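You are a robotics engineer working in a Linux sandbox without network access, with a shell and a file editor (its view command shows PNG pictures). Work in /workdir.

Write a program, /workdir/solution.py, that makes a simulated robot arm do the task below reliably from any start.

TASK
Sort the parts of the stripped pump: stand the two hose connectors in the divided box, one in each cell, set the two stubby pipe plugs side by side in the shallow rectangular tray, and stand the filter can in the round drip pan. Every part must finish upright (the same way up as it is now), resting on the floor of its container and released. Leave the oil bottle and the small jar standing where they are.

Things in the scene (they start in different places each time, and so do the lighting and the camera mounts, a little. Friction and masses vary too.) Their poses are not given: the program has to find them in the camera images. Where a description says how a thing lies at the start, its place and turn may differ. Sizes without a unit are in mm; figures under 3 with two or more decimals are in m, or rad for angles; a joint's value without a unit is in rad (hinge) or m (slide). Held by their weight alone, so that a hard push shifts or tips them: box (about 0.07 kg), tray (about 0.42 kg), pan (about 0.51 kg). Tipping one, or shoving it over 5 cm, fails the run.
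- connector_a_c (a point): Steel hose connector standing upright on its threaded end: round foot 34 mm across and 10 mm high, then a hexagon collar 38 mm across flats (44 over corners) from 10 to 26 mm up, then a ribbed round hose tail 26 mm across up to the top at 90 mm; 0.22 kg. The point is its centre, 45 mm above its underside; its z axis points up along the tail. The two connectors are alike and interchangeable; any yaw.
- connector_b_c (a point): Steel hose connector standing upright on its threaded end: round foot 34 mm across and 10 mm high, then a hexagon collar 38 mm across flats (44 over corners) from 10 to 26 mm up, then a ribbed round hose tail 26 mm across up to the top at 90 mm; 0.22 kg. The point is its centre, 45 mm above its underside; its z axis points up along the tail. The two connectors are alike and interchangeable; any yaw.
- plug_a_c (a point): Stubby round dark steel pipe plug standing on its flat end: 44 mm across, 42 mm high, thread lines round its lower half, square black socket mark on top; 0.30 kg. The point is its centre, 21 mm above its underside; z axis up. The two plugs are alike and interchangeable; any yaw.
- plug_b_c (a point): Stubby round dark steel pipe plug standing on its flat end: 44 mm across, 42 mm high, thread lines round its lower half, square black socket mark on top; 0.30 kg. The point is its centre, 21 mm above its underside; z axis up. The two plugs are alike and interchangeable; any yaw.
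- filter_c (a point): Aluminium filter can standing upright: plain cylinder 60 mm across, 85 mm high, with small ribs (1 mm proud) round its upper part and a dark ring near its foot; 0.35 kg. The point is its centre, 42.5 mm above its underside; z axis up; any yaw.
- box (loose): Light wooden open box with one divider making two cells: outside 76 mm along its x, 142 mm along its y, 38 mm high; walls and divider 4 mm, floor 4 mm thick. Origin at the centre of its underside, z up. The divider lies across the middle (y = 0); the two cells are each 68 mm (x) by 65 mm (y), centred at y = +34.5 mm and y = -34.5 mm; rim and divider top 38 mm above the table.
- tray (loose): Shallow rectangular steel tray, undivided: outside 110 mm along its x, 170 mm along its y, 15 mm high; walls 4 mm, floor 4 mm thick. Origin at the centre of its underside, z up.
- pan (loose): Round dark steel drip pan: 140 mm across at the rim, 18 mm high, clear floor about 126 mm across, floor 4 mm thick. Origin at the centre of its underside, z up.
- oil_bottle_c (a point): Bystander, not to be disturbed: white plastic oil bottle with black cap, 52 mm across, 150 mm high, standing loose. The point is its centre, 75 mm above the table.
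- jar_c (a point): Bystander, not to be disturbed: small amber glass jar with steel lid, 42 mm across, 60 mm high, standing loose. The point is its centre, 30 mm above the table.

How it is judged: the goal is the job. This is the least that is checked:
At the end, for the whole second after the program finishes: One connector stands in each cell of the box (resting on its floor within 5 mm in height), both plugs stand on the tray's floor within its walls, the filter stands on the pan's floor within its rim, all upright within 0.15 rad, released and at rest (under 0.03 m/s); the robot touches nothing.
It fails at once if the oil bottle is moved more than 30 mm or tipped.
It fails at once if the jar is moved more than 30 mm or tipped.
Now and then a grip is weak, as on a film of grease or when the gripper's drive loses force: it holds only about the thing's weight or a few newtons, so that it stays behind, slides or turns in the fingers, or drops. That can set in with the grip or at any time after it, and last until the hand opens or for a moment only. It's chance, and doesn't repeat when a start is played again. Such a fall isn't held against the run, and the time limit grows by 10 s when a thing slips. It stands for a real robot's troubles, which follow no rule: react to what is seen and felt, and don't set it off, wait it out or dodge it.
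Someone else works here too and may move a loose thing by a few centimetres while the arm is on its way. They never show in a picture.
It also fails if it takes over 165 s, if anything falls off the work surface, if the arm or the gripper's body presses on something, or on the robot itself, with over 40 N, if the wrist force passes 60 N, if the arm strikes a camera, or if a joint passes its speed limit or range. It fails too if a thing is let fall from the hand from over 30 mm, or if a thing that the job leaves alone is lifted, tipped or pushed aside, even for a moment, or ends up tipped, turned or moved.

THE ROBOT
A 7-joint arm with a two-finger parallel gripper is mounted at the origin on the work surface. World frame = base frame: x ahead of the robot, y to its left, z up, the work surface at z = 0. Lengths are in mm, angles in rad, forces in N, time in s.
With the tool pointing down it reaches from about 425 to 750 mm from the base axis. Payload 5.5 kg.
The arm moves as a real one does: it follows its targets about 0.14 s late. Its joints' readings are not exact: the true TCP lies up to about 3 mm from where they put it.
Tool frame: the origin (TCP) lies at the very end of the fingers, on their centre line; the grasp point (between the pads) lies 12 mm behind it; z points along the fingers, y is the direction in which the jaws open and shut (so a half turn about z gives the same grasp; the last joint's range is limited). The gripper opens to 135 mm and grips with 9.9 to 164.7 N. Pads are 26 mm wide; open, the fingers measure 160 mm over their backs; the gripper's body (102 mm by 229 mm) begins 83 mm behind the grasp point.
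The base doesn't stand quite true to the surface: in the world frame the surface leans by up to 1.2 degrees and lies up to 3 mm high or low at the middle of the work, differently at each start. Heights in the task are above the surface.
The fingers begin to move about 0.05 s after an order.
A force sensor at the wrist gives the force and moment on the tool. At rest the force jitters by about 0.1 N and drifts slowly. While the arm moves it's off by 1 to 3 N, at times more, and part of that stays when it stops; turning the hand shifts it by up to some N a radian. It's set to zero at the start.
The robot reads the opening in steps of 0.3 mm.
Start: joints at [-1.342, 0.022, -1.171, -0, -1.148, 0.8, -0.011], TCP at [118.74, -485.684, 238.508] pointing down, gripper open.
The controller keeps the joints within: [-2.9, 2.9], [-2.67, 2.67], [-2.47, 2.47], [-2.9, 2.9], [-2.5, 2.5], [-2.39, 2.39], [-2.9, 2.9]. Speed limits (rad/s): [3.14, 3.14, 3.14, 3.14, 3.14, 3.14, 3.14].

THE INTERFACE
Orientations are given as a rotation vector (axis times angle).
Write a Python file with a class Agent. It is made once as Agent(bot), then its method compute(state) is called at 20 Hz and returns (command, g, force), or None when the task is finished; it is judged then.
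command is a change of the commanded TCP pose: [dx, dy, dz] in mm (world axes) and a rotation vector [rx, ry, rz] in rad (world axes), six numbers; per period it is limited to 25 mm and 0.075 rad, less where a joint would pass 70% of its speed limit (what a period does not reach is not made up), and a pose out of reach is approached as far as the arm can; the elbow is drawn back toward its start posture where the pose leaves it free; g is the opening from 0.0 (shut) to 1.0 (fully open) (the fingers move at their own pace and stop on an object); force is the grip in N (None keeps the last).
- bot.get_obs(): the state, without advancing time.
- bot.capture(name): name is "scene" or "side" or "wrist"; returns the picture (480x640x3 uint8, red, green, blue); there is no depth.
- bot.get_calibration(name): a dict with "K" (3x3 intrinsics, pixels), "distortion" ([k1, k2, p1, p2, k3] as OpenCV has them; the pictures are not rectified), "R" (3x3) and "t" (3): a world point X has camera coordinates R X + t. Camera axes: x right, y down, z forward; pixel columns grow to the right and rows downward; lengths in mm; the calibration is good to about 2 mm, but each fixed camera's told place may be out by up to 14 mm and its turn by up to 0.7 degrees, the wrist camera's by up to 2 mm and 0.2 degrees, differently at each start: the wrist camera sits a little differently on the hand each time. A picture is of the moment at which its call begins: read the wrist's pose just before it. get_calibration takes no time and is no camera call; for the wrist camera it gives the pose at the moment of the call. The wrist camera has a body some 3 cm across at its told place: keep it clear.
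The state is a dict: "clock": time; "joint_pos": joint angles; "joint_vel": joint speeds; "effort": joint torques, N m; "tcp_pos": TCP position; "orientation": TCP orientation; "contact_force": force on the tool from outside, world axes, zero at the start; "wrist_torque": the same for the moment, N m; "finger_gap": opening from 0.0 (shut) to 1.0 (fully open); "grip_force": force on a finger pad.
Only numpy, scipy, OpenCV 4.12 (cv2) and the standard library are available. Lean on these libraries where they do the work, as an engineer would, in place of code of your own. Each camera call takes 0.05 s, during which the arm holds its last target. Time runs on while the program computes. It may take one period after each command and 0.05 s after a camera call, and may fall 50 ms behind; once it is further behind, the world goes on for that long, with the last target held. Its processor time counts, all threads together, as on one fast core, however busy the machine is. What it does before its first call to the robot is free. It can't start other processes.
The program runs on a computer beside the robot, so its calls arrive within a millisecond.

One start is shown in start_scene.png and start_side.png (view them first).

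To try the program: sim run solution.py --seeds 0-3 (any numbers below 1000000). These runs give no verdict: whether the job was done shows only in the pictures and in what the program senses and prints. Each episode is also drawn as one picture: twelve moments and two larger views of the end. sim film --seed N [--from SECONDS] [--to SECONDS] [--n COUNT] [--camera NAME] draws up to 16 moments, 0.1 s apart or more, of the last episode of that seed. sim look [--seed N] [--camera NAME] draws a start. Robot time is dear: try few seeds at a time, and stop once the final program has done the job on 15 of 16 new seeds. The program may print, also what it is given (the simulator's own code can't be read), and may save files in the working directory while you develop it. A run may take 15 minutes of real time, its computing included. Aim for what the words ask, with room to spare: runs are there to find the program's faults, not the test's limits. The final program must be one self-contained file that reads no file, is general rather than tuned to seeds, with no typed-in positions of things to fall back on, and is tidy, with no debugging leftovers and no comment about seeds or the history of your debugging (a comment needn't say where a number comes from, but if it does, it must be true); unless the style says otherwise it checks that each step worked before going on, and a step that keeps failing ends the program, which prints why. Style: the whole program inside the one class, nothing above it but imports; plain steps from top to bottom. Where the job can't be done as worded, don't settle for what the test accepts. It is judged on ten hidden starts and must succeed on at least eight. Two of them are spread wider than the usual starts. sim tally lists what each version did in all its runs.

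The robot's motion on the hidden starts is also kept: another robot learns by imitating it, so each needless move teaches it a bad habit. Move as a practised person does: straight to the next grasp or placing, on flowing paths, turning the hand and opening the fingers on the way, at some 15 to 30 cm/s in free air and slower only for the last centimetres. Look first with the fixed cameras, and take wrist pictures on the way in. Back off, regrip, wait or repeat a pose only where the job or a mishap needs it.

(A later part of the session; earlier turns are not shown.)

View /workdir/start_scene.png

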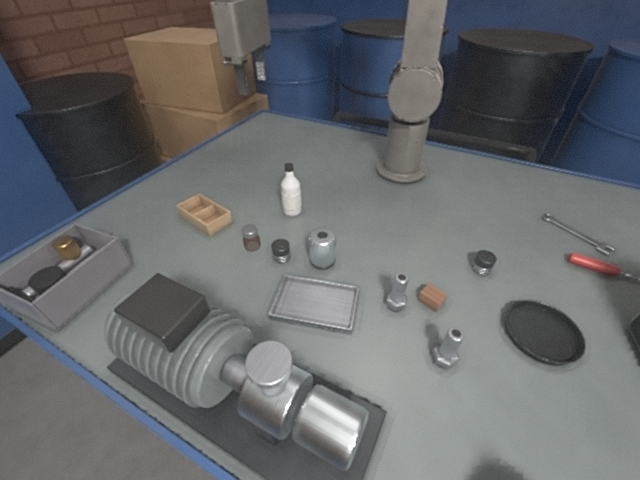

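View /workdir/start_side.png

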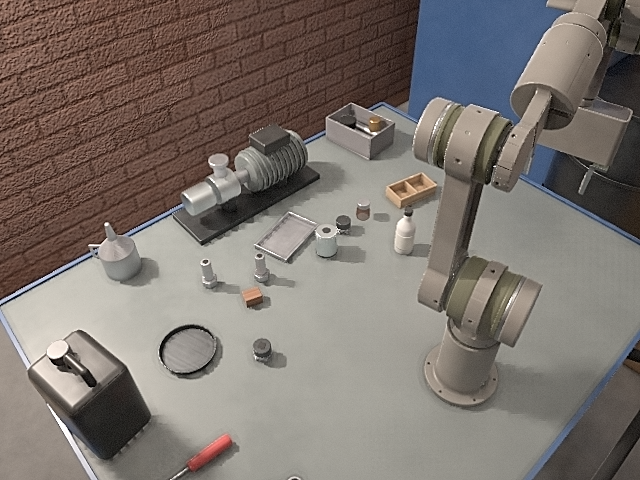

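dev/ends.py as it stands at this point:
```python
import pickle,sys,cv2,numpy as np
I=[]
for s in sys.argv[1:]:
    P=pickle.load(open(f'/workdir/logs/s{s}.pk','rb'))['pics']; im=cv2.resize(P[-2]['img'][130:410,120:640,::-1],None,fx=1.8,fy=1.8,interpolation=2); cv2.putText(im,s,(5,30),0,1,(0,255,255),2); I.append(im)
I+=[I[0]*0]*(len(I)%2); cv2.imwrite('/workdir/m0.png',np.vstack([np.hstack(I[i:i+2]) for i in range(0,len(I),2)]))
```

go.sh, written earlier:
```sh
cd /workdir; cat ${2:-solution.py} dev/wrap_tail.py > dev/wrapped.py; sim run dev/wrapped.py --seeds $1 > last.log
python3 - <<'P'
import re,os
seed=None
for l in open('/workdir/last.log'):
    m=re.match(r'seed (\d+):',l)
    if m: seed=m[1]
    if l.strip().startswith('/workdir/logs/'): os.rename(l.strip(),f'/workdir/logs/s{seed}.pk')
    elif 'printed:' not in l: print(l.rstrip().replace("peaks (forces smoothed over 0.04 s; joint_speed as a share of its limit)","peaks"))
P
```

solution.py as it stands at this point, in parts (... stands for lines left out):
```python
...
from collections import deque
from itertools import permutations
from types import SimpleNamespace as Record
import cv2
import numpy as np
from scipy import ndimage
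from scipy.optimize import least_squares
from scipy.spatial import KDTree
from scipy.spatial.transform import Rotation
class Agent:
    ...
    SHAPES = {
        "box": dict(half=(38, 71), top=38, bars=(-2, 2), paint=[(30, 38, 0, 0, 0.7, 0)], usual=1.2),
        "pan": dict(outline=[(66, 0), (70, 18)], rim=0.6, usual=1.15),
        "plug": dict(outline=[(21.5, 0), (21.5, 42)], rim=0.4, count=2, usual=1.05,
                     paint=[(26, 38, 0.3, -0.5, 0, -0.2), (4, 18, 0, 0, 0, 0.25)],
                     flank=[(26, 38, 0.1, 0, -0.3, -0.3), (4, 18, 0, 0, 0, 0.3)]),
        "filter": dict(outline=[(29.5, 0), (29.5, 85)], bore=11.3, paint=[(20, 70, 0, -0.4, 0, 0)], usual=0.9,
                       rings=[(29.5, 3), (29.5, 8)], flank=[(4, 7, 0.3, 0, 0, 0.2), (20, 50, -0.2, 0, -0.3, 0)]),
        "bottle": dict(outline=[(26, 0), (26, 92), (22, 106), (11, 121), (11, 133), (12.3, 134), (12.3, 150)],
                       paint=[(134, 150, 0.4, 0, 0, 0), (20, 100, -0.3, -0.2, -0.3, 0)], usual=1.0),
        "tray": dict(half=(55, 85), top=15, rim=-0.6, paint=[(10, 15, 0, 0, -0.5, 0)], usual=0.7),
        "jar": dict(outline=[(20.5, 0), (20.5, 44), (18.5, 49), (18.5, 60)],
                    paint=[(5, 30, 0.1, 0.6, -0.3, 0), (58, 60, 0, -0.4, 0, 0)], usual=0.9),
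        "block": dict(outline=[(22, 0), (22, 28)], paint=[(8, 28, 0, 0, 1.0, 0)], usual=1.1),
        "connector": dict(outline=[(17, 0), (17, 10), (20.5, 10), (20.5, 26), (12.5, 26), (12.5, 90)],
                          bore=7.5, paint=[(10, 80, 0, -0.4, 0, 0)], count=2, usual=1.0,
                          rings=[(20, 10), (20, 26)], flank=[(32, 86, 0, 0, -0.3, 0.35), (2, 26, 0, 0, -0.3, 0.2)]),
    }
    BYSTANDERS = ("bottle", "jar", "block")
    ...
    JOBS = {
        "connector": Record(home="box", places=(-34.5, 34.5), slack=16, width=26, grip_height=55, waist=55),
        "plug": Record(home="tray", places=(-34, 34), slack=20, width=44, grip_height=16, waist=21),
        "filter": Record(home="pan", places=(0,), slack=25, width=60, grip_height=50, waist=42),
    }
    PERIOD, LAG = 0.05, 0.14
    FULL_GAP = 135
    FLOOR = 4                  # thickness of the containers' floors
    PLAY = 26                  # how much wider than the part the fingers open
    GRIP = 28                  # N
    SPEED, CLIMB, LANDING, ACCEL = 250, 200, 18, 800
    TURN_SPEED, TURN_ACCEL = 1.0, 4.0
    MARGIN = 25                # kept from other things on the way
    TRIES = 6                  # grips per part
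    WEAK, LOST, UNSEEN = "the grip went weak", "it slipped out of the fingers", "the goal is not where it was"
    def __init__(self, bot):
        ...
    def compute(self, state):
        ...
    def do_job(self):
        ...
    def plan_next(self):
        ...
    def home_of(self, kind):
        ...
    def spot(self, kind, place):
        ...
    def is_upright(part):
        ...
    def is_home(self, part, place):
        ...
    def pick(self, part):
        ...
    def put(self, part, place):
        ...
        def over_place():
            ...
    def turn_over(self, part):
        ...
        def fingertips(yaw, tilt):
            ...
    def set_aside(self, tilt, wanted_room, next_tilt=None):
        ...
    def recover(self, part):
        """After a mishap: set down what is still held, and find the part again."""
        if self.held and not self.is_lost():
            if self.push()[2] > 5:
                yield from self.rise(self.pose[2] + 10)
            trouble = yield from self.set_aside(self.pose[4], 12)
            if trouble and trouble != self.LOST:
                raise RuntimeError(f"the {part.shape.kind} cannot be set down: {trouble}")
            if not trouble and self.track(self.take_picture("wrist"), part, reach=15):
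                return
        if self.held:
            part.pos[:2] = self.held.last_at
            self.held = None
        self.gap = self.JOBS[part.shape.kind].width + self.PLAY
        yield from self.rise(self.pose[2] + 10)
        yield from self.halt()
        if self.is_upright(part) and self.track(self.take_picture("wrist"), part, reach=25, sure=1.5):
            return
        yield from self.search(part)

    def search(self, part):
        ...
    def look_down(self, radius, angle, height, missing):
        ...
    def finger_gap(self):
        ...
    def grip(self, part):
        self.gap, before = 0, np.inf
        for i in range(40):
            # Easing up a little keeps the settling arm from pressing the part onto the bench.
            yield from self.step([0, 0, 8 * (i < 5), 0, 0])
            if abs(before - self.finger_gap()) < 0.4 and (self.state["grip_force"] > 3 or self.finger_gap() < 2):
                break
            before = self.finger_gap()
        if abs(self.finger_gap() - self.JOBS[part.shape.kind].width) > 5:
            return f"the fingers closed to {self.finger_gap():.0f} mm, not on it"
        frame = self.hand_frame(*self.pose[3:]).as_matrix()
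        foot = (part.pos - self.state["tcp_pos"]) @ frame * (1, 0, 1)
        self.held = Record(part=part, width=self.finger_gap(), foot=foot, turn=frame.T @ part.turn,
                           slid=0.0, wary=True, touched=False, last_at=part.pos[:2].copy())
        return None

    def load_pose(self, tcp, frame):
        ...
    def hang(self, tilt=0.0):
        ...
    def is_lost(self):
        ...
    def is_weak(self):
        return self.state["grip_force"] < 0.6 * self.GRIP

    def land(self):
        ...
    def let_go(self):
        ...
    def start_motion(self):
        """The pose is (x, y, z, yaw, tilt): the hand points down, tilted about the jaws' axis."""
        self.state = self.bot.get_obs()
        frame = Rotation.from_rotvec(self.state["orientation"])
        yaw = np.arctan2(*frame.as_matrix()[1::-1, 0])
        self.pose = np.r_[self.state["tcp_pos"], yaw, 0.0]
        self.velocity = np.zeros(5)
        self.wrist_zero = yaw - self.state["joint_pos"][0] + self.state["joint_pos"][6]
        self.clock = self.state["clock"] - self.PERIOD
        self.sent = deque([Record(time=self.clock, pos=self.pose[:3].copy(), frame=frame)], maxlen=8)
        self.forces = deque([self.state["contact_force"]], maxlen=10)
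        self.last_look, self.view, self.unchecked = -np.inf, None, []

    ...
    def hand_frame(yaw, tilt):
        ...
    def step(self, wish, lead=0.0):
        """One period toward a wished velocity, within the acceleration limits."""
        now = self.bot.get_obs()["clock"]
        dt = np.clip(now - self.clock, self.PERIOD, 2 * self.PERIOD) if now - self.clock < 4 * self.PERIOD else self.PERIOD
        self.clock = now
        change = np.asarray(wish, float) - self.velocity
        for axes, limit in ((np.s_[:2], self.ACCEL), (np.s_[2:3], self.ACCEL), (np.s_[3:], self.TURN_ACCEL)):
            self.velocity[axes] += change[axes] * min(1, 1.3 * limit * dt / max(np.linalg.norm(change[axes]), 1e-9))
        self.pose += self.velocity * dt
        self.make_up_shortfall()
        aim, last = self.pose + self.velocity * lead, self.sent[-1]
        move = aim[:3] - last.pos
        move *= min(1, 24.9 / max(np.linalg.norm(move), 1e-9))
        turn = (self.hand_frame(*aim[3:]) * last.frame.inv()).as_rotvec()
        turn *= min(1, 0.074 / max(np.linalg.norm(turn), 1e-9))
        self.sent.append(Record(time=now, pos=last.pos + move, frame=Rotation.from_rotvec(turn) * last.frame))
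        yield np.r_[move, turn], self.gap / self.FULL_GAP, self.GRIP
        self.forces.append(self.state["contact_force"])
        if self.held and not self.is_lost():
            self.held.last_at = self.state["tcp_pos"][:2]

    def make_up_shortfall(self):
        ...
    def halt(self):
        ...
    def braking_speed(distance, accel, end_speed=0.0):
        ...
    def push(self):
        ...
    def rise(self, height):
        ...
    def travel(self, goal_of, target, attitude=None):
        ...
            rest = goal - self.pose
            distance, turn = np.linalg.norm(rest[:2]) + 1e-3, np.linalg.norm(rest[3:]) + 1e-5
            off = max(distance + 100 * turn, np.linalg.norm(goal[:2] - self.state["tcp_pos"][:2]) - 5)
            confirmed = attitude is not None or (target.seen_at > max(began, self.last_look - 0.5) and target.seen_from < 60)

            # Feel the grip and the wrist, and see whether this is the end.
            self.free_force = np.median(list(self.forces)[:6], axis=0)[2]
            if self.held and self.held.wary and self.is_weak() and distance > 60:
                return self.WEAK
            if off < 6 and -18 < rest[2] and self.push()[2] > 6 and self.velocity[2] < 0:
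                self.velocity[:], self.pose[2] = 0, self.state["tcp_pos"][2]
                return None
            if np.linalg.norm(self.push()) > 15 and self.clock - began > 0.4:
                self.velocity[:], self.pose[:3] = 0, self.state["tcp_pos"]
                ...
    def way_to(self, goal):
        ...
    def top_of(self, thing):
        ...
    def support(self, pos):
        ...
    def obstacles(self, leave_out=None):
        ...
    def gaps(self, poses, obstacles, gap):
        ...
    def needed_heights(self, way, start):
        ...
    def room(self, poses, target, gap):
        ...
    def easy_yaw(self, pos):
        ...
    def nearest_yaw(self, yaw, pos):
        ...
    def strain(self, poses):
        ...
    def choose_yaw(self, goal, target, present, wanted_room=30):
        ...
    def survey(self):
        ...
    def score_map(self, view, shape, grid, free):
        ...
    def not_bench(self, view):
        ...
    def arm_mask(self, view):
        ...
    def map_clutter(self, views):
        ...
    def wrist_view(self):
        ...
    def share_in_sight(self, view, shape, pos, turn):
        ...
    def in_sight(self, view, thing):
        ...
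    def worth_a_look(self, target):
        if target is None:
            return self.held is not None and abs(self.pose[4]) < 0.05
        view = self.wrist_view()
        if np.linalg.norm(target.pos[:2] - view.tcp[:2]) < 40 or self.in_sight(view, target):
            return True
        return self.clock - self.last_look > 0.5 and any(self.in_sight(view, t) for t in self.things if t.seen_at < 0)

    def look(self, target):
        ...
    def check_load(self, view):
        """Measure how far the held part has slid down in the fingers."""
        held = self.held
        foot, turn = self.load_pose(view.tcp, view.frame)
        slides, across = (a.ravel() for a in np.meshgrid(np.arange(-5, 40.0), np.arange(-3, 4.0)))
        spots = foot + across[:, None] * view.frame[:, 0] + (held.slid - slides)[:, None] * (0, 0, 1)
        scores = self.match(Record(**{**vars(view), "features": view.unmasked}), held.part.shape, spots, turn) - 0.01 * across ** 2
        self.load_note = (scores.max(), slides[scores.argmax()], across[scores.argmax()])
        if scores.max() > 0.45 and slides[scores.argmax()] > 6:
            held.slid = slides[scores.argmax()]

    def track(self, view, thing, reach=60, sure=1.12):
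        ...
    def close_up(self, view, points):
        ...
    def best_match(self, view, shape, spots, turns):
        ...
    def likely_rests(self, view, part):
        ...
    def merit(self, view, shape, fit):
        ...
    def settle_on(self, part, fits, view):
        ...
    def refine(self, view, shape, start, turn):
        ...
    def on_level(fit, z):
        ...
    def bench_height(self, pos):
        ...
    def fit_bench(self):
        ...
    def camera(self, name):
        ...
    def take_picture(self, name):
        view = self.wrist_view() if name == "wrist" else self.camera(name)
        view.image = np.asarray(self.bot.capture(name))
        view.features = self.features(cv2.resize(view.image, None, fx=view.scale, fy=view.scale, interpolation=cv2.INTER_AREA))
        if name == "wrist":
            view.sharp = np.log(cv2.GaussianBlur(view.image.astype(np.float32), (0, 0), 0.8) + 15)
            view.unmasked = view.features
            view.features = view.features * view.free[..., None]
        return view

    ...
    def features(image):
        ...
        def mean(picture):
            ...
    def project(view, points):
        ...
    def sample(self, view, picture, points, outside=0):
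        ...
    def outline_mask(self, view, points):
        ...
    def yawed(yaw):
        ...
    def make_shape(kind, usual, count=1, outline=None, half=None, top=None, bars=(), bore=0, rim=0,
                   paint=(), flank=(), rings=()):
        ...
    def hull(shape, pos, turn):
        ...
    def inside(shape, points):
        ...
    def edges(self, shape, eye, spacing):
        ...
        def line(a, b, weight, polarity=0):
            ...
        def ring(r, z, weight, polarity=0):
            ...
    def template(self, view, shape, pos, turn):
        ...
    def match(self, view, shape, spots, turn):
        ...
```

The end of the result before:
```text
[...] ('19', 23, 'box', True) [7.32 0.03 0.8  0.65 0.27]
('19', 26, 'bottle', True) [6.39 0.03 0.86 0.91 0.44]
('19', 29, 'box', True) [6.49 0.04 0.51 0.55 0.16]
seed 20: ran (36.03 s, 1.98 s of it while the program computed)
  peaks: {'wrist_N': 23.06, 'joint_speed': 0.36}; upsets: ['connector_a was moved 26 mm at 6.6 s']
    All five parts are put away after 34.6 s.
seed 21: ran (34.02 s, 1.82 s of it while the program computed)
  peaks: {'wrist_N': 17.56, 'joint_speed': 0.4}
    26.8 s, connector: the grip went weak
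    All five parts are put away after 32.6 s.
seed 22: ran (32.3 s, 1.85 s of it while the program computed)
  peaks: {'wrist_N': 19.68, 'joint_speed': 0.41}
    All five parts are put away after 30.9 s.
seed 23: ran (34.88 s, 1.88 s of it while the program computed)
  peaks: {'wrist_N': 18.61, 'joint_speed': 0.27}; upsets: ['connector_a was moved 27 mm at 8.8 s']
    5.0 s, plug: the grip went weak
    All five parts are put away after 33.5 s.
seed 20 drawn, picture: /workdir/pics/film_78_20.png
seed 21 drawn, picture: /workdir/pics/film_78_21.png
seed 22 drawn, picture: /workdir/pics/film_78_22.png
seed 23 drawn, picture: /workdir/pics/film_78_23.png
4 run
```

```bash
cd /workdir && python3 dev/ends.py 20 21 22 23; python3 dev/show.py N 21 22 40; python3 dev/show.py s 21 25.5 29.5;  python3 dev/show.py N 23 0 12; python3 dev/show.py s 23 4 8; python3 dev/show.py g 20
```

View /workdir/m0.png

View /workdir/m.png

```text
23.57 ARRIVED None room 16.0 q7 -1.82 plane [0.93, -0.97, -1.31]
24.07 TOUCH None lowered 5.6
24.62 TRAVEL connector [ 481. -117.   58.] []
26.12 ARRIVED None room 58.1 q7 -1.88 plane [0.74, -1.34, -1.25]
26.42 TRAVEL box [ 470. -467.   73.] []
26.82 ARRIVED the grip went weak room 24.9 q7 -1.9 plane [0.74, -1.34, -1.25]
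26.82 TRAVEL None [ 480. -146.   65.] [[4.76, 0.0]]
27.57 ARRIVED None room 24.9 q7 -1.93 plane [0.75, -1.35, -1.25]
27.97 TOUCH None lowered 3.8
28.12 TRAVEL connector [ 481. -146.   58.] []
28.37 ARRIVED None room 52.3 q7 -1.93 plane [0.61, -1.32, -1.25]
28.67 TRAVEL box [ 470. -467.   73.] []
31.37 ARRIVED None room 21.1 q7 -2.01 plane [0.65, -1.4, -1.33]
31.92 TOUCH None lowered 6.3
25.52 [ 485.4 -116.6  125.5] [ 481.3 -116.7  100.7] [4.77, 0.0] [-1.8 -1.4  1.4] 51.9 0.0 2
25.57 [ 483.9 -116.6  121. ] [ 481.2 -116.7   92.8] [4.77, 0.0] [-1.4 -1.7  2.1] 51.9 0.0 2
25.62 [ 482.1 -116.4  114.7] [ 481.1 -116.7   85.7] [4.77, 0.0] [-1.1 -1.3  2.1] 51.9 0.0 3
25.67 [ 480. -116.  107.] [ 481.1 -116.7   79.6] [4.77, 0.0] [-2.7 -1.1 -0.3] 51.9 0.0 3
25.72 [ 479.2 -115.9   99.6] [ 481.1 -116.7   74.5] [4.77, 0.0] [-2.8 -1.4 -1.2] 51.9 0.0 3
25.77 [ 479.9 -116.1   93.1] [ 481.1 -116.7   70.2] [4.77, 0.0] [-1.7 -0.8 -0.9] 51.9 0.0 3
25.82 [ 480.9 -116.4   87.6] [ 481.1 -116.7   66.7] [4.77, 0.0] [-2.9 -0.3 -0.1] 51.9 0.0 3
25.87 [ 481.5 -116.6   82.3] [ 481.1 -116.7   63.9] [4.77, 0.0] [-1.7 -0.7  0.4] 51.9 0.0 3
25.92 [ 481.6 -116.6   77.2] [ 481.1 -116.7   61.9] [4.77, 0.0] [-2.2 -0.4 -0. ] 51.9 0.0 3
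25.97 [ 481.5 -116.6   72.7] [ 481.1 -116.7   60.5] [4.77, 0.0] [-1.8  0.   0.2] 51.9 0.0 3
26.02 [ 481.4 -116.6   68.9] [ 481.1 -116.7   59.5] [4.77, 0.0] [-2.  -0.9 -0. ] 51.9 0.0 3
26.07 [ 481.3 -116.6   65.9] [ 481.1 -116.7   58.9] [4.77, 0.0] [-2.2 -0.8  0.2] 51.9 0.0 3
26.12 [ 481.3 -116.6   63.7] [ 481.1 -116.7   59.3] [4.77, 0.0] [-1.7 -1.3  0. ] 51.9 0.0 1
26.17 [ 481.3 -116.6   62. ] [ 481.1 -116.7   59.7] [4.77, 0.0] [-2.4 -1.3 -0.3] 51.9 0.0 1
26.22 [ 481.3 -116.6   61. ] [ 481.1 -116.7   60.1] [4.77, 0.0] [-2.  -1.6  0. ] 47.8 0.0 0
26.27 [ 481.3 -116.6   60.6] [ 481.1 -116.7   60.5] [4.77, 0.0] [-2.  -1.3 -0.2] 39.5 0.0 1
26.32 [ 481.3 -116.6   60.5] [ 481.1 -116.7   60.9] [4.77, 0.0] [-2.2 -1.5  0.1] 30.3 0.0 1
26.37 [ 481.4 -116.6   60.6] [ 481.1 -116.7   60.9] [4.77, 0.0] [-1.7 -1.7  1.1] 25.5 28.0 1
26.42 [ 481.3 -116.6   60.6] [ 481.1 -116.7   63.5] [4.77, 0.0] [-2.2 -1.3  1.1] 25.5 28.0 6
26.47 [ 481.3 -116.6   60.6] [ 481.1 -116.7   68.7] [4.77, 0.0] [-2.2 -1.3  1.1] 25.5 28.0 4
26.52 [ 481.3 -116.6   60.6] [ 481.1 -116.7   76.5] [4.77, 0.0] [-2.1 -1.4  1.1] 25.5 28.0 4
26.57 [ 481.5 -116.6   60.7] [ 481.  -119.3   86.5] [4.77, 0.0] [-3.6 -0.8 -3.9] 25.5 28.0 4
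26.62 [ 482.6 -116.9   63.2] [ 480.8 -124.5   96.5] [4.77, 0.0] [-0.6 -1.3 -4.4] 25.5 28.0 4
26.67 [ 482.5 -117.5   68.6] [ 480.6 -131.7  106.5] [4.77, 0.0] [-1.1 -0.7 -3.8] 25.5 28.0 4
26.72 [ 481.4 -119.3   76.4] [ 480.3 -139.7  116. ] [4.76, 0.0] [-4.4  0.8 -3.7] 25.5 28.0 5
26.77 [ 481.1 -123.1   85.8] [ 480.1 -146.4  124.1] [4.76, 0.0] [-2.6 -0.2 -2.8] 25.5 28.0 5
26.82 [ 481.5 -128.8   95.6] [ 480.  -150.6  129.6] [4.76, 0.0] [-2.9 -0.5 -1.3] 25.5 14.2 4
26.87 [ 482.  -135.5  105.8] [ 480.  -148.6  130.1] [4.76, 0.0] [-3.2  0.5 -3.9] 25.5 28.2 16
26.97 [ 482.8 -147.6  123.7] [ 480.1 -147.6  127.8] [4.76, 0.0] [-2.8 -2.8  2. ] 25.5 28.0 21
27.02 [ 482.6 -150.1  127.6] [ 480.1 -147.1  122.9] [4.76, 0.0] [-2.4 -2.8  1. ] 25.5 28.0 36
27.07 [ 481.8 -150.1  128.2] [ 480.1 -146.8  115.3] [4.76, 0.0] [-2.8 -0.6 -0.9] 25.5 28.0 2
27.12 [ 481.4 -150.   128.2] [ 480.1 -146.6  107. ] [4.76, 0.0] [-2.2 -1.4 -0.9] 25.5 28.0 2
27.17 [ 479.9 -149.5  126.4] [ 480.1 -146.5   99.7] [4.76, 0.0] [-1.  -1.1  1.4] 25.5 28.0 2
27.22 [ 477.6 -148.8  121.3] [ 480.1 -146.5   93.3] [4.76, 0.0] [-1.8 -0.4 -0.5] 25.5 28.0 2
27.27 [ 476.9 -148.5  114.7] [ 480.1 -146.4   82.3] [4.76, 0.0] [-3.  -0.1 -0.9] 25.5 28.0 15
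27.37 [ 478.4 -148.5   99.9] [ 480.1 -146.4   78.7] [4.76, 0.0] [-2.2 -1.8 -1.9] 25.5 28.0 18
27.42 [ 478.8 -148.2   94. ] [ 480.1 -146.4   75.9] [4.76, 0.0] [-2.5 -1.4 -1.8] 25.5 28.0 32
27.47 [ 479.  -147.9   88.3] [ 480.1 -146.4   73.8] [4.76, 0.0] [-2.3 -1.  -2.9] 25.5 28.0 2
27.52 [ 479.1 -147.7   83.5] [ 480.1 -146.4   72.3] [4.76, 0.0] [-2.2 -1.  -2.4] 25.5 28.0 2
27.57 [ 479.3 -147.4   79.7] [ 480.1 -146.4   71.4] [4.76, 0.0] [-2.6 -1.5 -2.7] 25.5 28.0 1
27.62 [ 479.4 -147.3   76.9] [ 480.1 -146.4   70.5] [4.76, 0.0] [-2.4 -1.1 -2.6] 25.5 28.0 1
27.67 [ 479.6 -147.1   74.8] [ 480.1 -146.4   69.6] [4.76, 0.0] [-2.5 -1.2 -2. ] 25.5 28.0 1
27.72 [ 479.7 -147.1   73.3] [ 480.1 -146.4   68.7] [4.76, 0.0] [-1.7 -1.3 -2.1] 25.5 28.0 0
27.77 [ 479.8 -147.    72.1] [ 480.1 -146.4   67.8] [4.76, 0.0] [-2.  -1.  -1.8] 25.5 28.0 0
27.82 [ 479.9 -147.    71. ] [ 480.1 -146.4   66.9] [4.76, 0.0] [-2.2 -1.4 -1.5] 25.5 28.0 1
27.87 [ 480.  -146.9   70. ] [ 480.1 -146.4   66. ] [4.76, 0.0] [-2.5 -1.2 -1.3] 25.5 28.0 1
27.92 [ 480.1 -146.9   69.1] [ 480.1 -146.4   65.1] [4.76, 0.0] [-2.5 -1.2 -1.7] 25.5 28.0 1
27.97 [ 480.3 -147.    68.5] [ 480.1 -146.4   68.8] [4.76, 0.0] [-3.4  1.3 14. ] 25.5 28.0 1
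28.02 [ 480.7 -147.    68.4] [ 480.1 -146.4   68.8] [4.76, 0.0] [-3.6  1.6 20.6] 25.5 28.1 1
28.07 [ 480.9 -147.1   68.2] [ 480.1 -146.4   68.8] [4.76, 0.0] [-2.6 -1.1 -0.2] 29.7 0.0 1
28.12 [ 480.9 -147.1   68.2] [ 481.3 -146.2   62.5] [4.76, 0.0] [-2.  -1.  -0.1] 38.0 0.0 29
28.22 [ 480.9 -147.1   68.2] [ 481.4 -146.2   60.9] [4.76, 0.0] [-1.9 -1.2 -0.2] 49.5 0.0 3
28.27 [ 480.7 -147.    67.8] [ 481.4 -146.2   59.9] [4.76, 0.0] [-2.1 -1.2  1.9] 51.3 0.0 3
28.32 [ 480.3 -146.7   65.8] [ 481.4 -146.2   59.2] [4.76, 0.0] [-2.4 -0.5  0.1] 51.6 0.0 3
28.37 [ 480.6 -146.7   63.6] [ 481.4 -146.2   59.6] [4.76, 0.0] [-1.7 -1.2 -0.2] 51.9 0.0 1
28.42 [ 481.  -146.7   61.9] [ 481.4 -146.2   60. ] [4.76, 0.0] [-1.9 -1.1 -0.3] 51.9 0.0 1
28.47 [ 481.2 -146.6   60.9] [ 481.4 -146.2   60.4] [4.76, 0.0] [-2.6 -1.7 -0.4] 47.5 0.0 1
28.52 [ 481.2 -146.6   60.6] [ 481.4 -146.2   60.8] [4.76, 0.0] [-2.1 -1.  -0.4] 39.5 0.0 1
28.57 [ 481.2 -146.6   60.6] [ 481.4 -146.2   61.2] [4.76, 0.0] [-2.1 -1.1  0.2] 30.3 0.0 1
28.62 [ 481.2 -146.6   60.6] [ 481.4 -146.2   61.2] [4.76, 0.0] [-2.2 -1.5  2.1] 25.5 28.0 1
28.67 [ 481.2 -146.6   60.6] [ 481.4 -146.2   63.8] [4.76, 0.0] [-2.2 -1.1  1.9] 25.5 28.0 7
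28.72 [ 481.2 -146.6   60.6] [ 481.4 -146.2   69. ] [4.76, 0.0] [-2.2 -1.3  2. ] 25.5 28.0 4
28.77 [ 481.2 -146.6   60.6] [ 481.4 -146.2   76.8] [4.76, 0.0] [-2.3 -1.3  2. ] 25.5 28.0 5
28.82 [ 481.4 -146.6   60.8] [ 481.3 -148.7   86.8] [4.76, 0.0] [-3.5 -0.6 -4.2] 25.5 28.0 6
28.87 [ 482.7 -147.1   63.2] [ 481.2 -153.2   96.8] [4.76, 0.0] [-0.5 -1.4 -4.2] 25.5 28.0 5
28.92 [ 482.8 -147.1   68.6] [ 481.  -156.5  106.8] [4.76, 0.0] [-1.5 -1.5 -4.4] 25.5 28.0 5
28.97 [ 482.1 -147.5   76.7] [ 480.9 -160.2  116.3] [4.76, 0.0] [-3.   1.1 -3.4] 25.5 28.0 6
29.02 [ 482.1 -149.6   86.2] [ 480.8 -164.5  124.3] [4.76, 0.0] [-2.1 -0.6 -2.7] 25.5 28.0 6
29.07 [ 482.7 -152.6   96. ] [ 480.6 -167.6  130.8] [4.76, 0.0] [-1.7 -0.1 -0.9] 25.5 28.0 5
29.12 [ 483.1 -156.2  105.4] [ 480.5 -170.3  136.1] [4.76, 0.0] [-1.8  0.  -1.3] 25.5 28.0 6
29.17 [ 483.3 -159.8  114.2] [ 480.4 -173.4  140.1] [4.76, 0.0] [-2.6 -1.3 -0.5] 25.5 28.0 6
29.22 [ 483.4 -163.2  122.1] [ 480.3 -176.8  143. ] [4.75, 0.0] [-2.3 -1.2 -0.8] 25.5 28.0 6
29.27 [ 483.4 -166.5  129. ] [ 480.2 -180.5  145.1] [4.75, 0.0] [-2.5 -1.4 -0.5] 25.5 28.0 6
29.32 [ 482.9 -170.   135.1] [ 479.9 -186.7  146.4] [4.75, 0.0] [-2.7 -0.9 -0.1] 25.5 28.0 5
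29.37 [ 482.5 -173.7  140.3] [ 479.6 -195.5  147.2] [4.75, 0.0] [-2.7 -0.9 -1.4] 25.5 28.0 5
29.42 [ 482.2 -178.2  144.3] [ 479.2 -207.   147.7] [4.74, 0.0] [-1.5  0.  -0.8] 25.5 28.0 5
29.47 [ 481.3 -184.   146.6] [ 478.8 -219.5  147.9] [4.74, 0.0] [-1.4  0.4 -1. ] 25.5 28.0 5
1.98 TRAVEL plug [ 428. -327.   16.] []
4.33 ARRIVED None room 64.8 q7 0.67 plane [1.32, -0.18, -0.75]
4.62 TRAVEL tray [424. 346.  25.] []
4.97 ARRIVED the grip went weak room 49.5 q7 0.67 plane [1.32, -0.18, -0.75]
4.97 TRAVEL None [ 434. -309.   26.] [[1.81, 0.0]]
5.03 ARRIVED it slipped out of the fingers room 49.5 q7 0.68 plane [1.32, -0.18, -0.75]
5.33 TRAVEL plug [ 434. -333.   20.] []
6.38 ARRIVED None room 65.2 q7 0.67 plane [1.48, -0.24, -0.87]
6.67 TRAVEL tray [424. 346.  25.] []
10.38 ARRIVED None room 54.3 q7 1.99 plane [1.9, -0.03, -0.64]
10.93 TOUCH None lowered 6.5
11.47 TRAVEL plug [302. 347.  14.] []
4.03 [ 435.4 -333.8   47.6] [ 434.8 -334.7   28.7] [1.81, 0.0] [-0.5 -0.1 -0.7] 70.0 0.0 2
4.08 [ 435.3 -333.7   42. ] [ 434.8 -334.7   26. ] [1.81, 0.0] [-0.6  0.3  0.8] 70.0 0.0 3
4.12 [ 435.4 -333.8   36.8] [ 434.8 -334.7   23.9] [1.81, 0.0] [-0.1  0.9  0.3] 70.0 0.0 2
4.17 [ 435.5 -333.9   32.4] [ 434.8 -334.8   22.4] [1.81, 0.0] [-0.1 -0.  -0. ] 70.0 0.0 2
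4.22 [ 435.5 -333.9   28.9] [ 434.8 -334.8   21.4] [1.81, 0.0] [-0.1  1.  -0.6] 70.0 0.0 2
4.28 [ 435.5 -333.9   26.3] [ 434.8 -334.8   20.8] [1.81, 0.0] [-0.1  0.3 -0.5] 70.0 0.0 3
4.33 [ 435.6 -334.    24.4] [ 434.8 -334.8   21.2] [1.81, 0.0] [-0.3 -0.1 -0.4] 70.0 0.0 1
4.38 [ 435.6 -334.    23.1] [ 434.8 -334.8   21.6] [1.81, 0.0] [-0.4 -0.2 -0.4] 70.0 0.0 1
4.42 [ 435.7 -334.    22.3] [ 434.8 -334.8   22. ] [1.81, 0.0] [-0.4 -0.1 -0.4] 65.6 0.0 0
4.47 [ 435.7 -334.    22.1] [ 434.8 -334.8   22.4] [1.81, 0.0] [-0.   0.1  0. ] 57.5 0.0 1
4.53 [ 435.6 -334.    22.1] [ 434.8 -334.8   22.8] [1.81, 0.0] [-3.8 -1.8  2.3] 48.1 4.0 1
4.58 [ 435.6 -334.1   22.1] [ 434.8 -334.8   22.8] [1.81, 0.0] [-1.8  1.3  3. ] 43.6 28.0 1
4.62 [ 435.7 -334.2   22.1] [ 434.8 -334.8   25.4] [1.81, 0.0] [-0.   0.4 -1.1] 43.6 28.0 9
4.67 [ 435.7 -334.1   22.1] [ 434.8 -334.8   30.6] [1.81, 0.0] [ 0.2  0.  -1.2] 43.6 28.0 9
4.72 [ 435.7 -334.1   22.1] [ 434.8 -334.8   38.4] [1.81, 0.0] [ 0.1  0.4 -1. ] 43.6 28.0 7
4.78 [ 435.7 -334.1   22.2] [ 434.7 -332.2   48.4] [1.81, 0.0] [-0.8  1.1 -2.5] 43.6 24.5 8
4.83 [ 436.2 -334.6   23.9] [ 434.7 -327.    58.4] [1.81, 0.0] [ 0.8  0.1 -5.2] 43.6 23.9 6
4.88 [ 435.5 -334.    29.1] [ 434.6 -319.2   68.4] [1.81, 0.0] [ 0.2 -0.  -4.2] 43.6 23.8 7
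4.92 [ 434.1 -332.6   37.7] [ 434.4 -308.8   78.4] [1.81, 0.0] [-1.1 -1.6 -2.9] 43.3 23.8 7
4.97 [ 433.3 -329.6   48.1] [ 434.3 -301.    85.8] [1.81, 0.0] [ 1.4 -0.7  0.8] 40.9 13.1 4
5.03 [ 433.3 -324.    59.3] [ 434.3 -295.8   95.1] [1.81, 0.0] [ 0.8 -0.3  1. ] 20.8 0.0 1
5.08 [ 433.7 -316.    70.1] [ 434.2 -293.2  102.9] [1.81, 0.0] [-0.9  1.2  1.8] 7.1 0.0 1
5.12 [ 433.7 -308.3   80. ] [ 434.2 -293.2  109.3] [1.81, 0.0] [-0.7  2.3  2. ] 11.6 0.0 0
5.17 [ 433.7 -302.7   88.7] [ 434.2 -293.2  114.3] [1.81, 0.0] [-0.2  1.8 -0.1] 19.6 0.0 1
5.22 [ 433.7 -299.    96.7] [ 434.2 -293.2  116.8] [1.81, 0.0] [ 0.6  1.3 -0. ] 29.1 0.0 1
5.28 [ 433.8 -296.9  103.8] [ 434.2 -293.2  116.8] [1.81, 0.0] [0.2 1.1 1.2] 38.9 0.0 0
5.33 [ 434.  -295.9  109.6] [ 434.2 -303.6  106.4] [1.81, 0.0] [-0.5  0.4  1.5] 48.9 0.0 51
5.42 [ 434.2 -295.1  115.3] [ 434.1 -318.8   92.5] [1.81, 0.0] [-0.2  1.1  1.6] 66.2 0.0 36
5.53 [ 432.7 -298.1  112.9] [ 434.1 -323.8   87.4] [1.81, 0.0] [-0.9  2.1  1.1] 69.4 0.0 2
5.58 [ 431.8 -302.6  108.3] [ 434.  -327.1   83.2] [1.81, 0.0] [-0.7  1.9  0.9] 69.7 0.0 3
5.62 [ 432.1 -309.6  101.8] [ 434.  -329.4   79.8] [1.81, 0.0] [-1.3  0.5 -1.3] 70.0 0.0 2
5.67 [ 433.3 -316.8   95.8] [ 434.  -331.    77.2] [1.81, 0.0] [-1.  -0.6 -0.7] 70.0 0.0 2
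5.72 [ 434.2 -322.6   90.7] [ 434.  -332.    71.9] [1.81, 0.0] [-0.5 -0.8 -0. ] 70.0 0.0 2
5.78 [ 434.7 -326.8   86.7] [ 434.  -332.5   64.1] [1.81, 0.0] [-0.8 -0.2  0.1] 70.0 0.0 3
5.83 [ 435.3 -330.1   83.2] [ 434.1 -333.    47.9] [1.81, 0.0] [-0.1 -0.4  1.3] 70.0 0.0 39
5.92 [ 435.4 -333.4   70.5] [ 434.1 -333.    41.9] [1.81, 0.0] [-1.2 -0.7  1.4] 70.0 0.0 3
5.97 [ 435.  -333.8   63.6] [ 434.1 -333.    36.7] [1.81, 0.0] [-0.8  0.2  1.7] 70.0 0.0 2
6.03 [ 434.7 -334.    55.7] [ 434.1 -333.    32.5] [1.81, 0.0] [-1.1  0.7  0.3] 70.0 0.0 3
6.08 [ 434.4 -334.    48.3] [ 434.1 -333.    29. ] [1.81, 0.0] [0.3 1.  0.1] 70.0 0.0 2
6.12 [ 434.1 -333.9   42. ] [ 434.1 -333.    26.4] [1.81, 0.0] [-0.4  0.1  0.2] 70.0 0.0 2
6.17 [ 433.9 -333.8   36.9] [ 434.1 -333.    24.4] [1.81, 0.0] [ 0.1 -0.5 -0. ] 70.0 0.0 3
6.22 [ 433.8 -333.8   32.7] [ 434.1 -333.    22.9] [1.81, 0.0] [-0.2  0.2 -0.8] 70.0 0.0 3
6.28 [ 433.8 -333.8   29.4] [ 434.1 -333.    22. ] [1.81, 0.0] [-0.4  0.5 -0.2] 70.0 0.0 3
6.33 [ 433.8 -333.8   26.9] [ 434.1 -333.    21.4] [1.81, 0.0] [ 0.3 -0.1 -0.7] 70.0 0.0 3
6.38 [ 433.8 -333.8   25. ] [ 434.1 -333.    21.8] [1.81, 0.0] [ 0.5 -0.2 -0.4] 70.0 0.0 1
6.42 [ 433.8 -333.8   23.7] [ 434.1 -333.    22.2] [1.81, 0.0] [0.1 0.2 0.2] 70.0 0.0 1
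6.47 [ 433.8 -333.8   23. ] [ 434.1 -333.    22.6] [1.81, 0.0] [ 0.1 -0.1 -0.3] 65.6 0.0 1
6.53 [ 433.8 -333.8   22.8] [ 434.1 -333.    23. ] [1.81, 0.0] [ 0.1 -0.2  0.1] 57.5 0.0 1
6.58 [ 433.8 -333.8   22.8] [ 434.1 -333.    23.4] [1.81, 0.0] [0.2 0.2 0.1] 48.1 0.0 1
6.62 [ 433.9 -333.8   22.8] [ 434.1 -333.    23.4] [1.81, 0.0] [ 0.3 -0.1  0.1] 43.6 28.0 1
6.67 [ 433.9 -333.8   22.8] [ 434.1 -333.    26. ] [1.81, 0.0] [0.5 0.  0.5] 43.6 28.0 9
6.72 [ 433.9 -333.8   22.8] [ 434.1 -333.    31.2] [1.81, 0.0] [ 0.3 -0.   0.5] 43.6 28.0 7
6.78 [ 433.9 -333.8   22.8] [ 434.1 -333.    39. ] [1.81, 0.0] [ 0.3 -0.1  0.4] 43.6 28.0 7
6.83 [ 433.9 -333.8   22.8] [ 434.1 -330.4   49. ] [1.81, 0.0] [-0.6  0.5 -3.8] 43.6 28.0 7
6.88 [ 434.4 -334.3   24.4] [ 434.  -325.2   59. ] [1.81, 0.0] [ 0.8 -0.3 -6.4] 43.6 28.0 8
6.92 [ 433.6 -333.7   29.6] [ 433.9 -317.4   69. ] [1.81, 0.0] [ 1.  -0.6 -6.4] 43.6 28.0 7
6.97 [ 432.1 -332.2   38.1] [ 433.8 -307.    79. ] [1.81, 0.0] [-0.8 -2.  -5.5] 43.6 28.0 7
7.03 [ 431.7 -328.7   48.5] [ 433.7 -294.6   89. ] [1.81, 0.0] [-0.4 -2.  -4.2] 43.6 28.0 7
7.08 [ 432.  -322.8   59.5] [ 433.5 -282.1   99. ] [1.81, 0.0] [-0.1 -1.8 -2.8] 43.6 28.0 7
7.12 [ 432.6 -314.5   70.2] [ 433.4 -269.6  107.6] [1.81, 0.0] [ 0.3 -2.1 -3.6] 43.6 28.0 7
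7.17 [ 432.9 -304.2   80.6] [ 433.3 -257.2  114.8] [1.81, 0.0] [-0.3 -0.3 -3.7] 43.6 28.0 8
7.22 [ 433.4 -293.    91. ] [ 433.1 -246.3  120.6] [1.81, 0.0] [ 0.2  0.4 -3.1] 43.6 28.0 8
7.28 [ 434.3 -281.5  101.2] [ 433.  -234.1  125.1] [1.81, 0.0] [-0.2  0.3 -3.5] 43.6 28.0 9
7.33 [ 435.5 -270.3  110.6] [ 432.9 -224.5  128.5] [1.81, 0.0] [-0.1 -0.8 -1.3] 43.6 28.0 8
7.38 [ 436.5 -259.   118.4] [ 432.7 -212.3  130.9] [1.81, 0.0] [ 0.5  0.4 -2.3] 43.6 28.0 9
7.42 [ 436.8 -247.7  124.2] [ 432.6 -199.8  132.6] [1.81, 0.0] [ 1.4  1.2 -4. ] 43.6 28.0 6
7.47 [ 436.7 -236.3  128.5] [ 432.3 -174.9  134.6] [1.81, 0.0] [ 1.  -0.3 -3.1] 43.6 28.0 46
7.58 [ 435.9 -211.6  134.2] [ 432.1 -162.4  134.6] [1.81, 0.0] [ 0.9 -0.4 -3.7] 43.6 28.0 20
7.62 [ 435.2 -200.2  135.7] [ 432.  -149.9  134.6] [1.81, 0.0] [ 2.3 -1.  -3.3] 43.6 28.0 2
7.67 [ 434.  -187.3  136.7] [ 431.8 -137.4  134.6] [1.81, 0.0] [ 1.  -0.7 -2.9] 43.6 28.0 2
7.72 [ 432.5 -173.9  137.3] [ 431.7 -125.   134.6] [1.81, 0.0] [ 0.7  0.5 -3.8] 43.6 28.0 3
7.78 [ 431.6 -160.9  137.5] [ 431.5 -112.5  134.6] [1.81, 0.0] [-0.7  0.5 -5.1] 43.6 28.0 3
7.83 [ 431.6 -148.4  137.6] [ 431.4 -100.   134.6] [1.81, 0.0] [ 0.  -0.2 -4. ] 43.6 28.0 3
7.88 [ 431.7 -135.9  137.7] [431.2 -87.5 134.6] [1.81, 0.0] [-2.2 -0.6 -4.6] 43.6 28.0 4
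7.92 [ 431.7 -123.4  137.8] [431.  -75.  134.6] [1.81, 0.0] [-0.7 -0.2 -2.9] 43.6 28.0 5
7.97 [ 431.5 -110.9  137.8] [430.9 -62.5 134.6] [1.81, 0.0] [ 0.8  0.2 -4.7] 43.6 28.0 4
```

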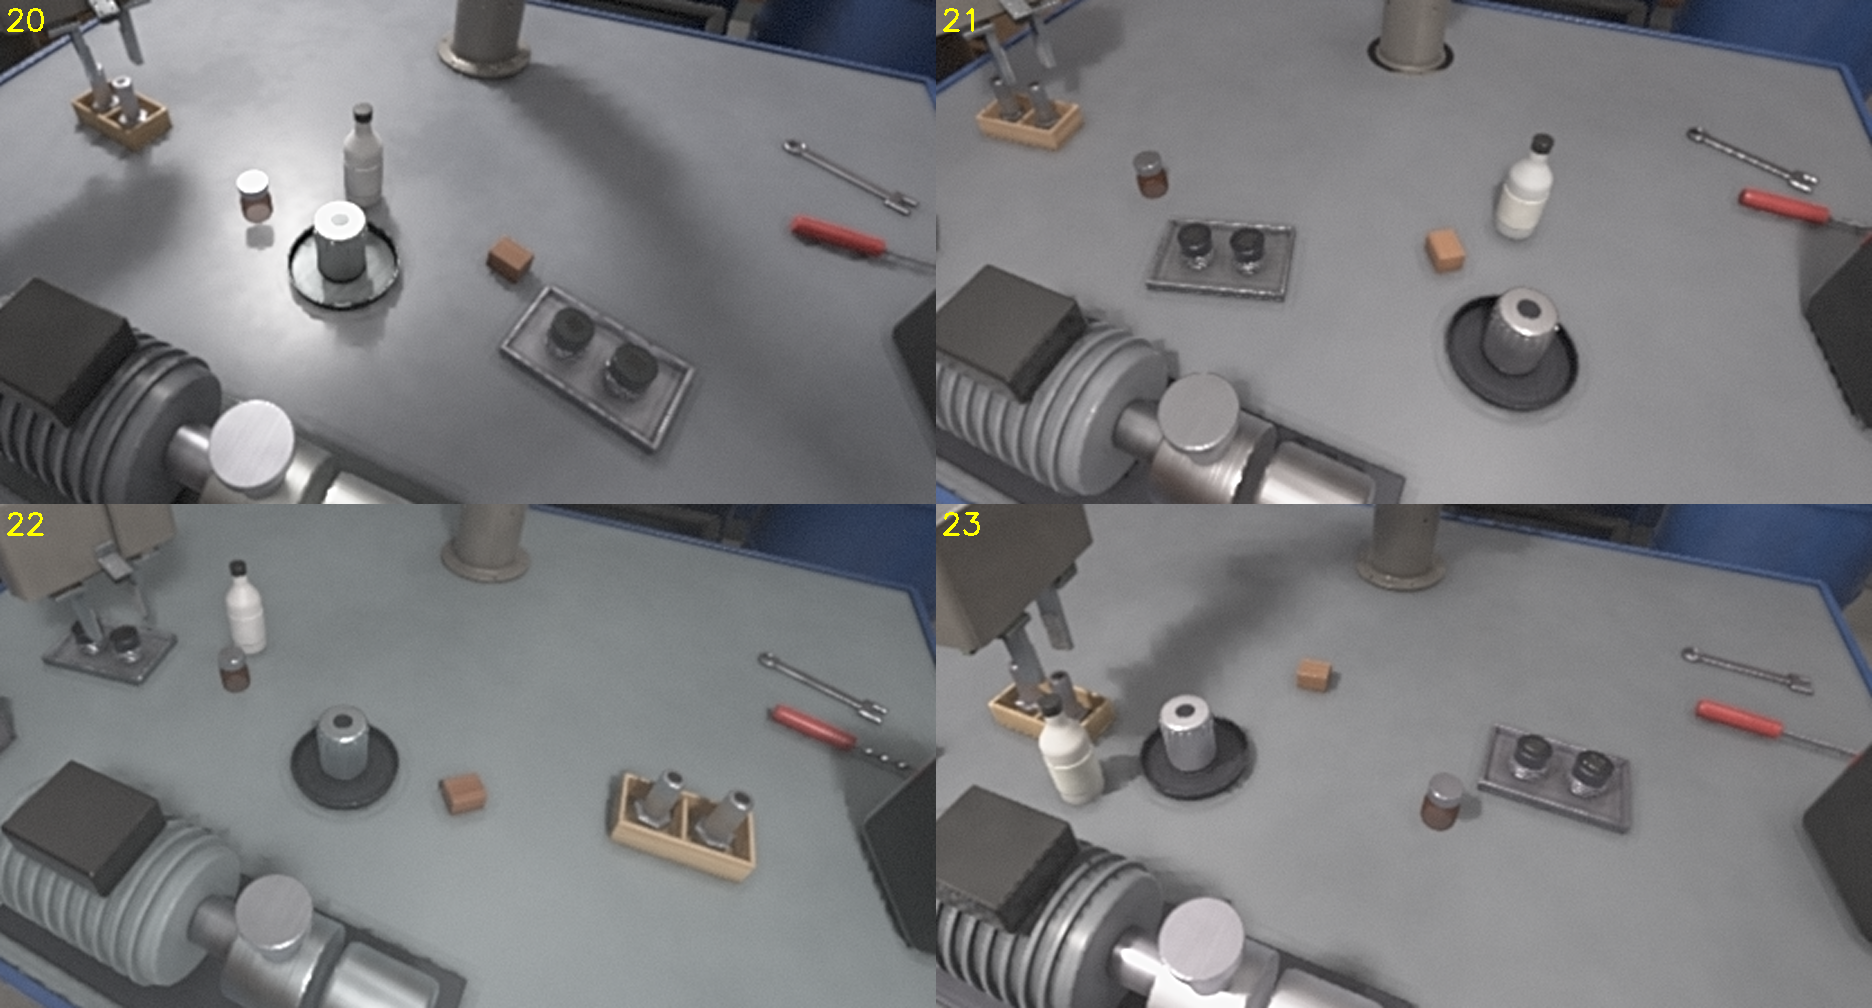

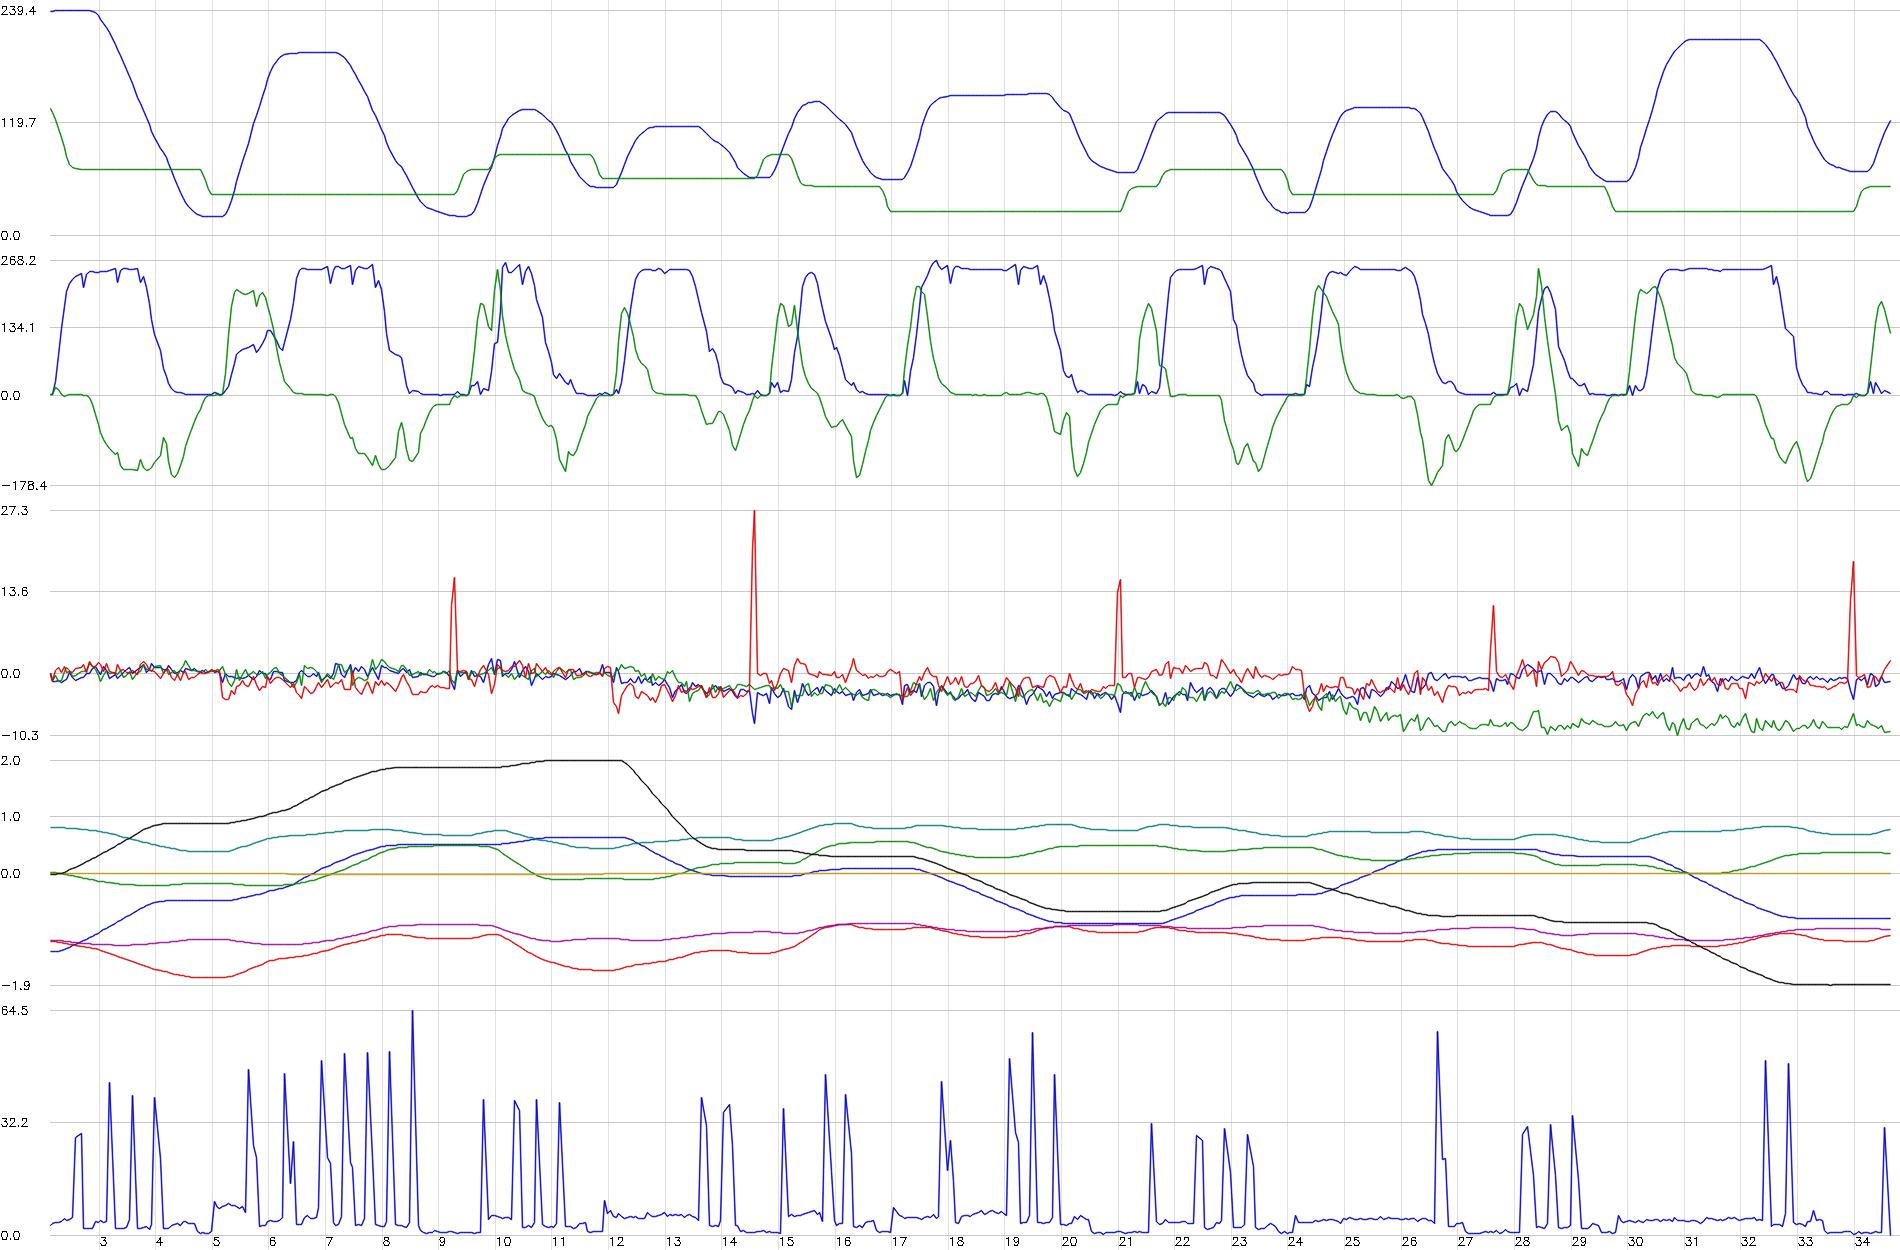

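```bash
cd /workdir && python3 - <<'E'
import pickle,numpy as np
for s in [0,1,2,3,4,*range(12,24)]:
    L=pickle.load(open(f'logs/s{s}.pk','rb')); S=L['states']; on=False; out=[]
    for i,x in enumerate(S):
        if x['gap']!=0: on=False
        elif x['grip_force']>27 and S[i-1]['grip_force']>27: on=True
        if on and x['grip_force']<27: out.append((round(x['clock'],2),round(x['grip_force'],1)))
    ld=[n[3] for n in L['notes'] if n[1]=='load' and n[3]]
    print(s,out[:14],len(ld),[l for l in ld if l[0]<.45 or abs(l[1])>5][:8])
E
```

```text
0 [] 19 [[1.12, -6.0, 1.0], [1.12, -6.0, 1.0]]
1 [] 17 [[0.97, 6.0, -2.0]]
2 [] 19 []
3 [(29.72, 13.6), (29.77, 10.0), (29.82, 9.6), (29.87, 9.6), (29.92, 9.6), (29.97, 0.0), (30.02, 0.0), (30.07, 0.0)] 20 []
4 [] 20 [[1.05, -6.0, 3.0], [1.27, -6.0, 1.0]]
12 [] 20 [[0.43, 2.0, 1.0], [0.35, 3.0, 0.0], [0.43, 0.0, 1.0]]
13 [(23.15, 20.7)] 12 [[0.83, 12.0, -1.0], [0.83, 12.0, -1.0], [0.83, 11.0, -1.0]]
14 [] 14 []
15 [] 17 [[0.33, -5.0, -1.0], [0.27, -3.0, -1.0]]
16 [(30.05, 19.0)] 16 []
17 [] 14 []
18 [] 15 []
19 [] 15 [[0.87, 6.0, -1.0]]
20 [] 16 []
21 [(26.82, 14.2)] 15 [[1.1, 7.0, 0.0], [1.09, 7.0, 0.0]]
22 [] 14 []
23 [(4.78, 24.5), (4.83, 23.9), (4.88, 23.8), (4.92, 23.8), (4.97, 13.1)] 16 []
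```

```bash
cd /workdir && python3 - <<'E'
exec(open('dev/ed.py').read())
rep("slid=0.0, wary=True, touched=False, last_at=part.pos[:2].copy())","slid=0.0, wary=True, shaken=False, touched=False, last_at=part.pos[:2].copy())")
rep('''        return self.state["grip_force"] < 0.6 * self.GRIP''','''        return max(self.grips) < 0.6 * self.GRIP''')
rep('''        self.last_look, self.view''','''        self.grips = deque(maxlen=2)
        self.last_look, self.view''')
rep('''        if self.held and not self.is_lost():
            self.held.last_at = self.state["tcp_pos"][:2]
''','''        self.grips.append(self.state["grip_force"])
        if self.held and not self.is_lost():
            self.held.last_at = self.state["tcp_pos"][:2]
            self.held.shaken |= self.grips[-1] < 0.9 * self.GRIP
''')
rep("self.held.wary and self.is_weak() and distance > 60","self.held.wary and (self.is_weak() or self.held.slid > 15) and distance > 60")
rep('''        view = self.wrist_view()
        if np.linalg.norm(target.pos[:2] - view.tcp[:2]) < 40 or self.in_sight(view, target):''','''        view = self.wrist_view()
        if np.linalg.norm(target.pos[:2] - view.tcp[:2]) < 40 or self.in_sight(view, target) or (self.held and self.held.shaken):''')
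rep('''        held = self.held
        foot, turn''','''        held, self.held.shaken = self.held, False
        foot, turn''')
save()
E
bash dev/go.sh 5 "connector=90"; bash dev/go.sh 24-26 "plug=120"
```

```text
seed 5: ran (53.23 s, 4.92 s of it while the program computed)
  peaks: {'wrist_N': 17.0, 'joint_speed': 0.48}
    11.3 s, connector: it slipped out of the fingers
    All five parts are put away after 51.8 s.
seed 5 drawn, picture: /workdir/pics/film_79_5.png
1 run
seed 24: ran (35.52 s, 1.97 s of it while the program computed)
  peaks: {'wrist_N': 18.3, 'joint_speed': 0.4}; upsets: ['connector_a was moved 35 mm at 18.0 s']
    7.2 s, plug: it slipped out of the fingers
    All five parts are put away after 34.1 s.
seed 25: ran (50.52 s, 4.12 s of it while the program computed)
  peaks: {'wrist_N': 18.45, 'joint_speed': 0.54}
    22.9 s, plug: the grip went weak
    All five parts are put away after 49.1 s.
seed 26: ran (58.45 s, 4.7 s of it while the program computed)
  peaks: {'wrist_N': 25.63, 'joint_speed': 0.63}
    12.1 s, plug: the grip went weak
    All five parts are put away after 57.0 s.
seed 24 drawn, picture: /workdir/pics/film_82_24.png
seed 25 drawn, picture: /workdir/pics/film_82_25.png
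seed 26 drawn, picture: /workdir/pics/film_82_26.png
3 run
```

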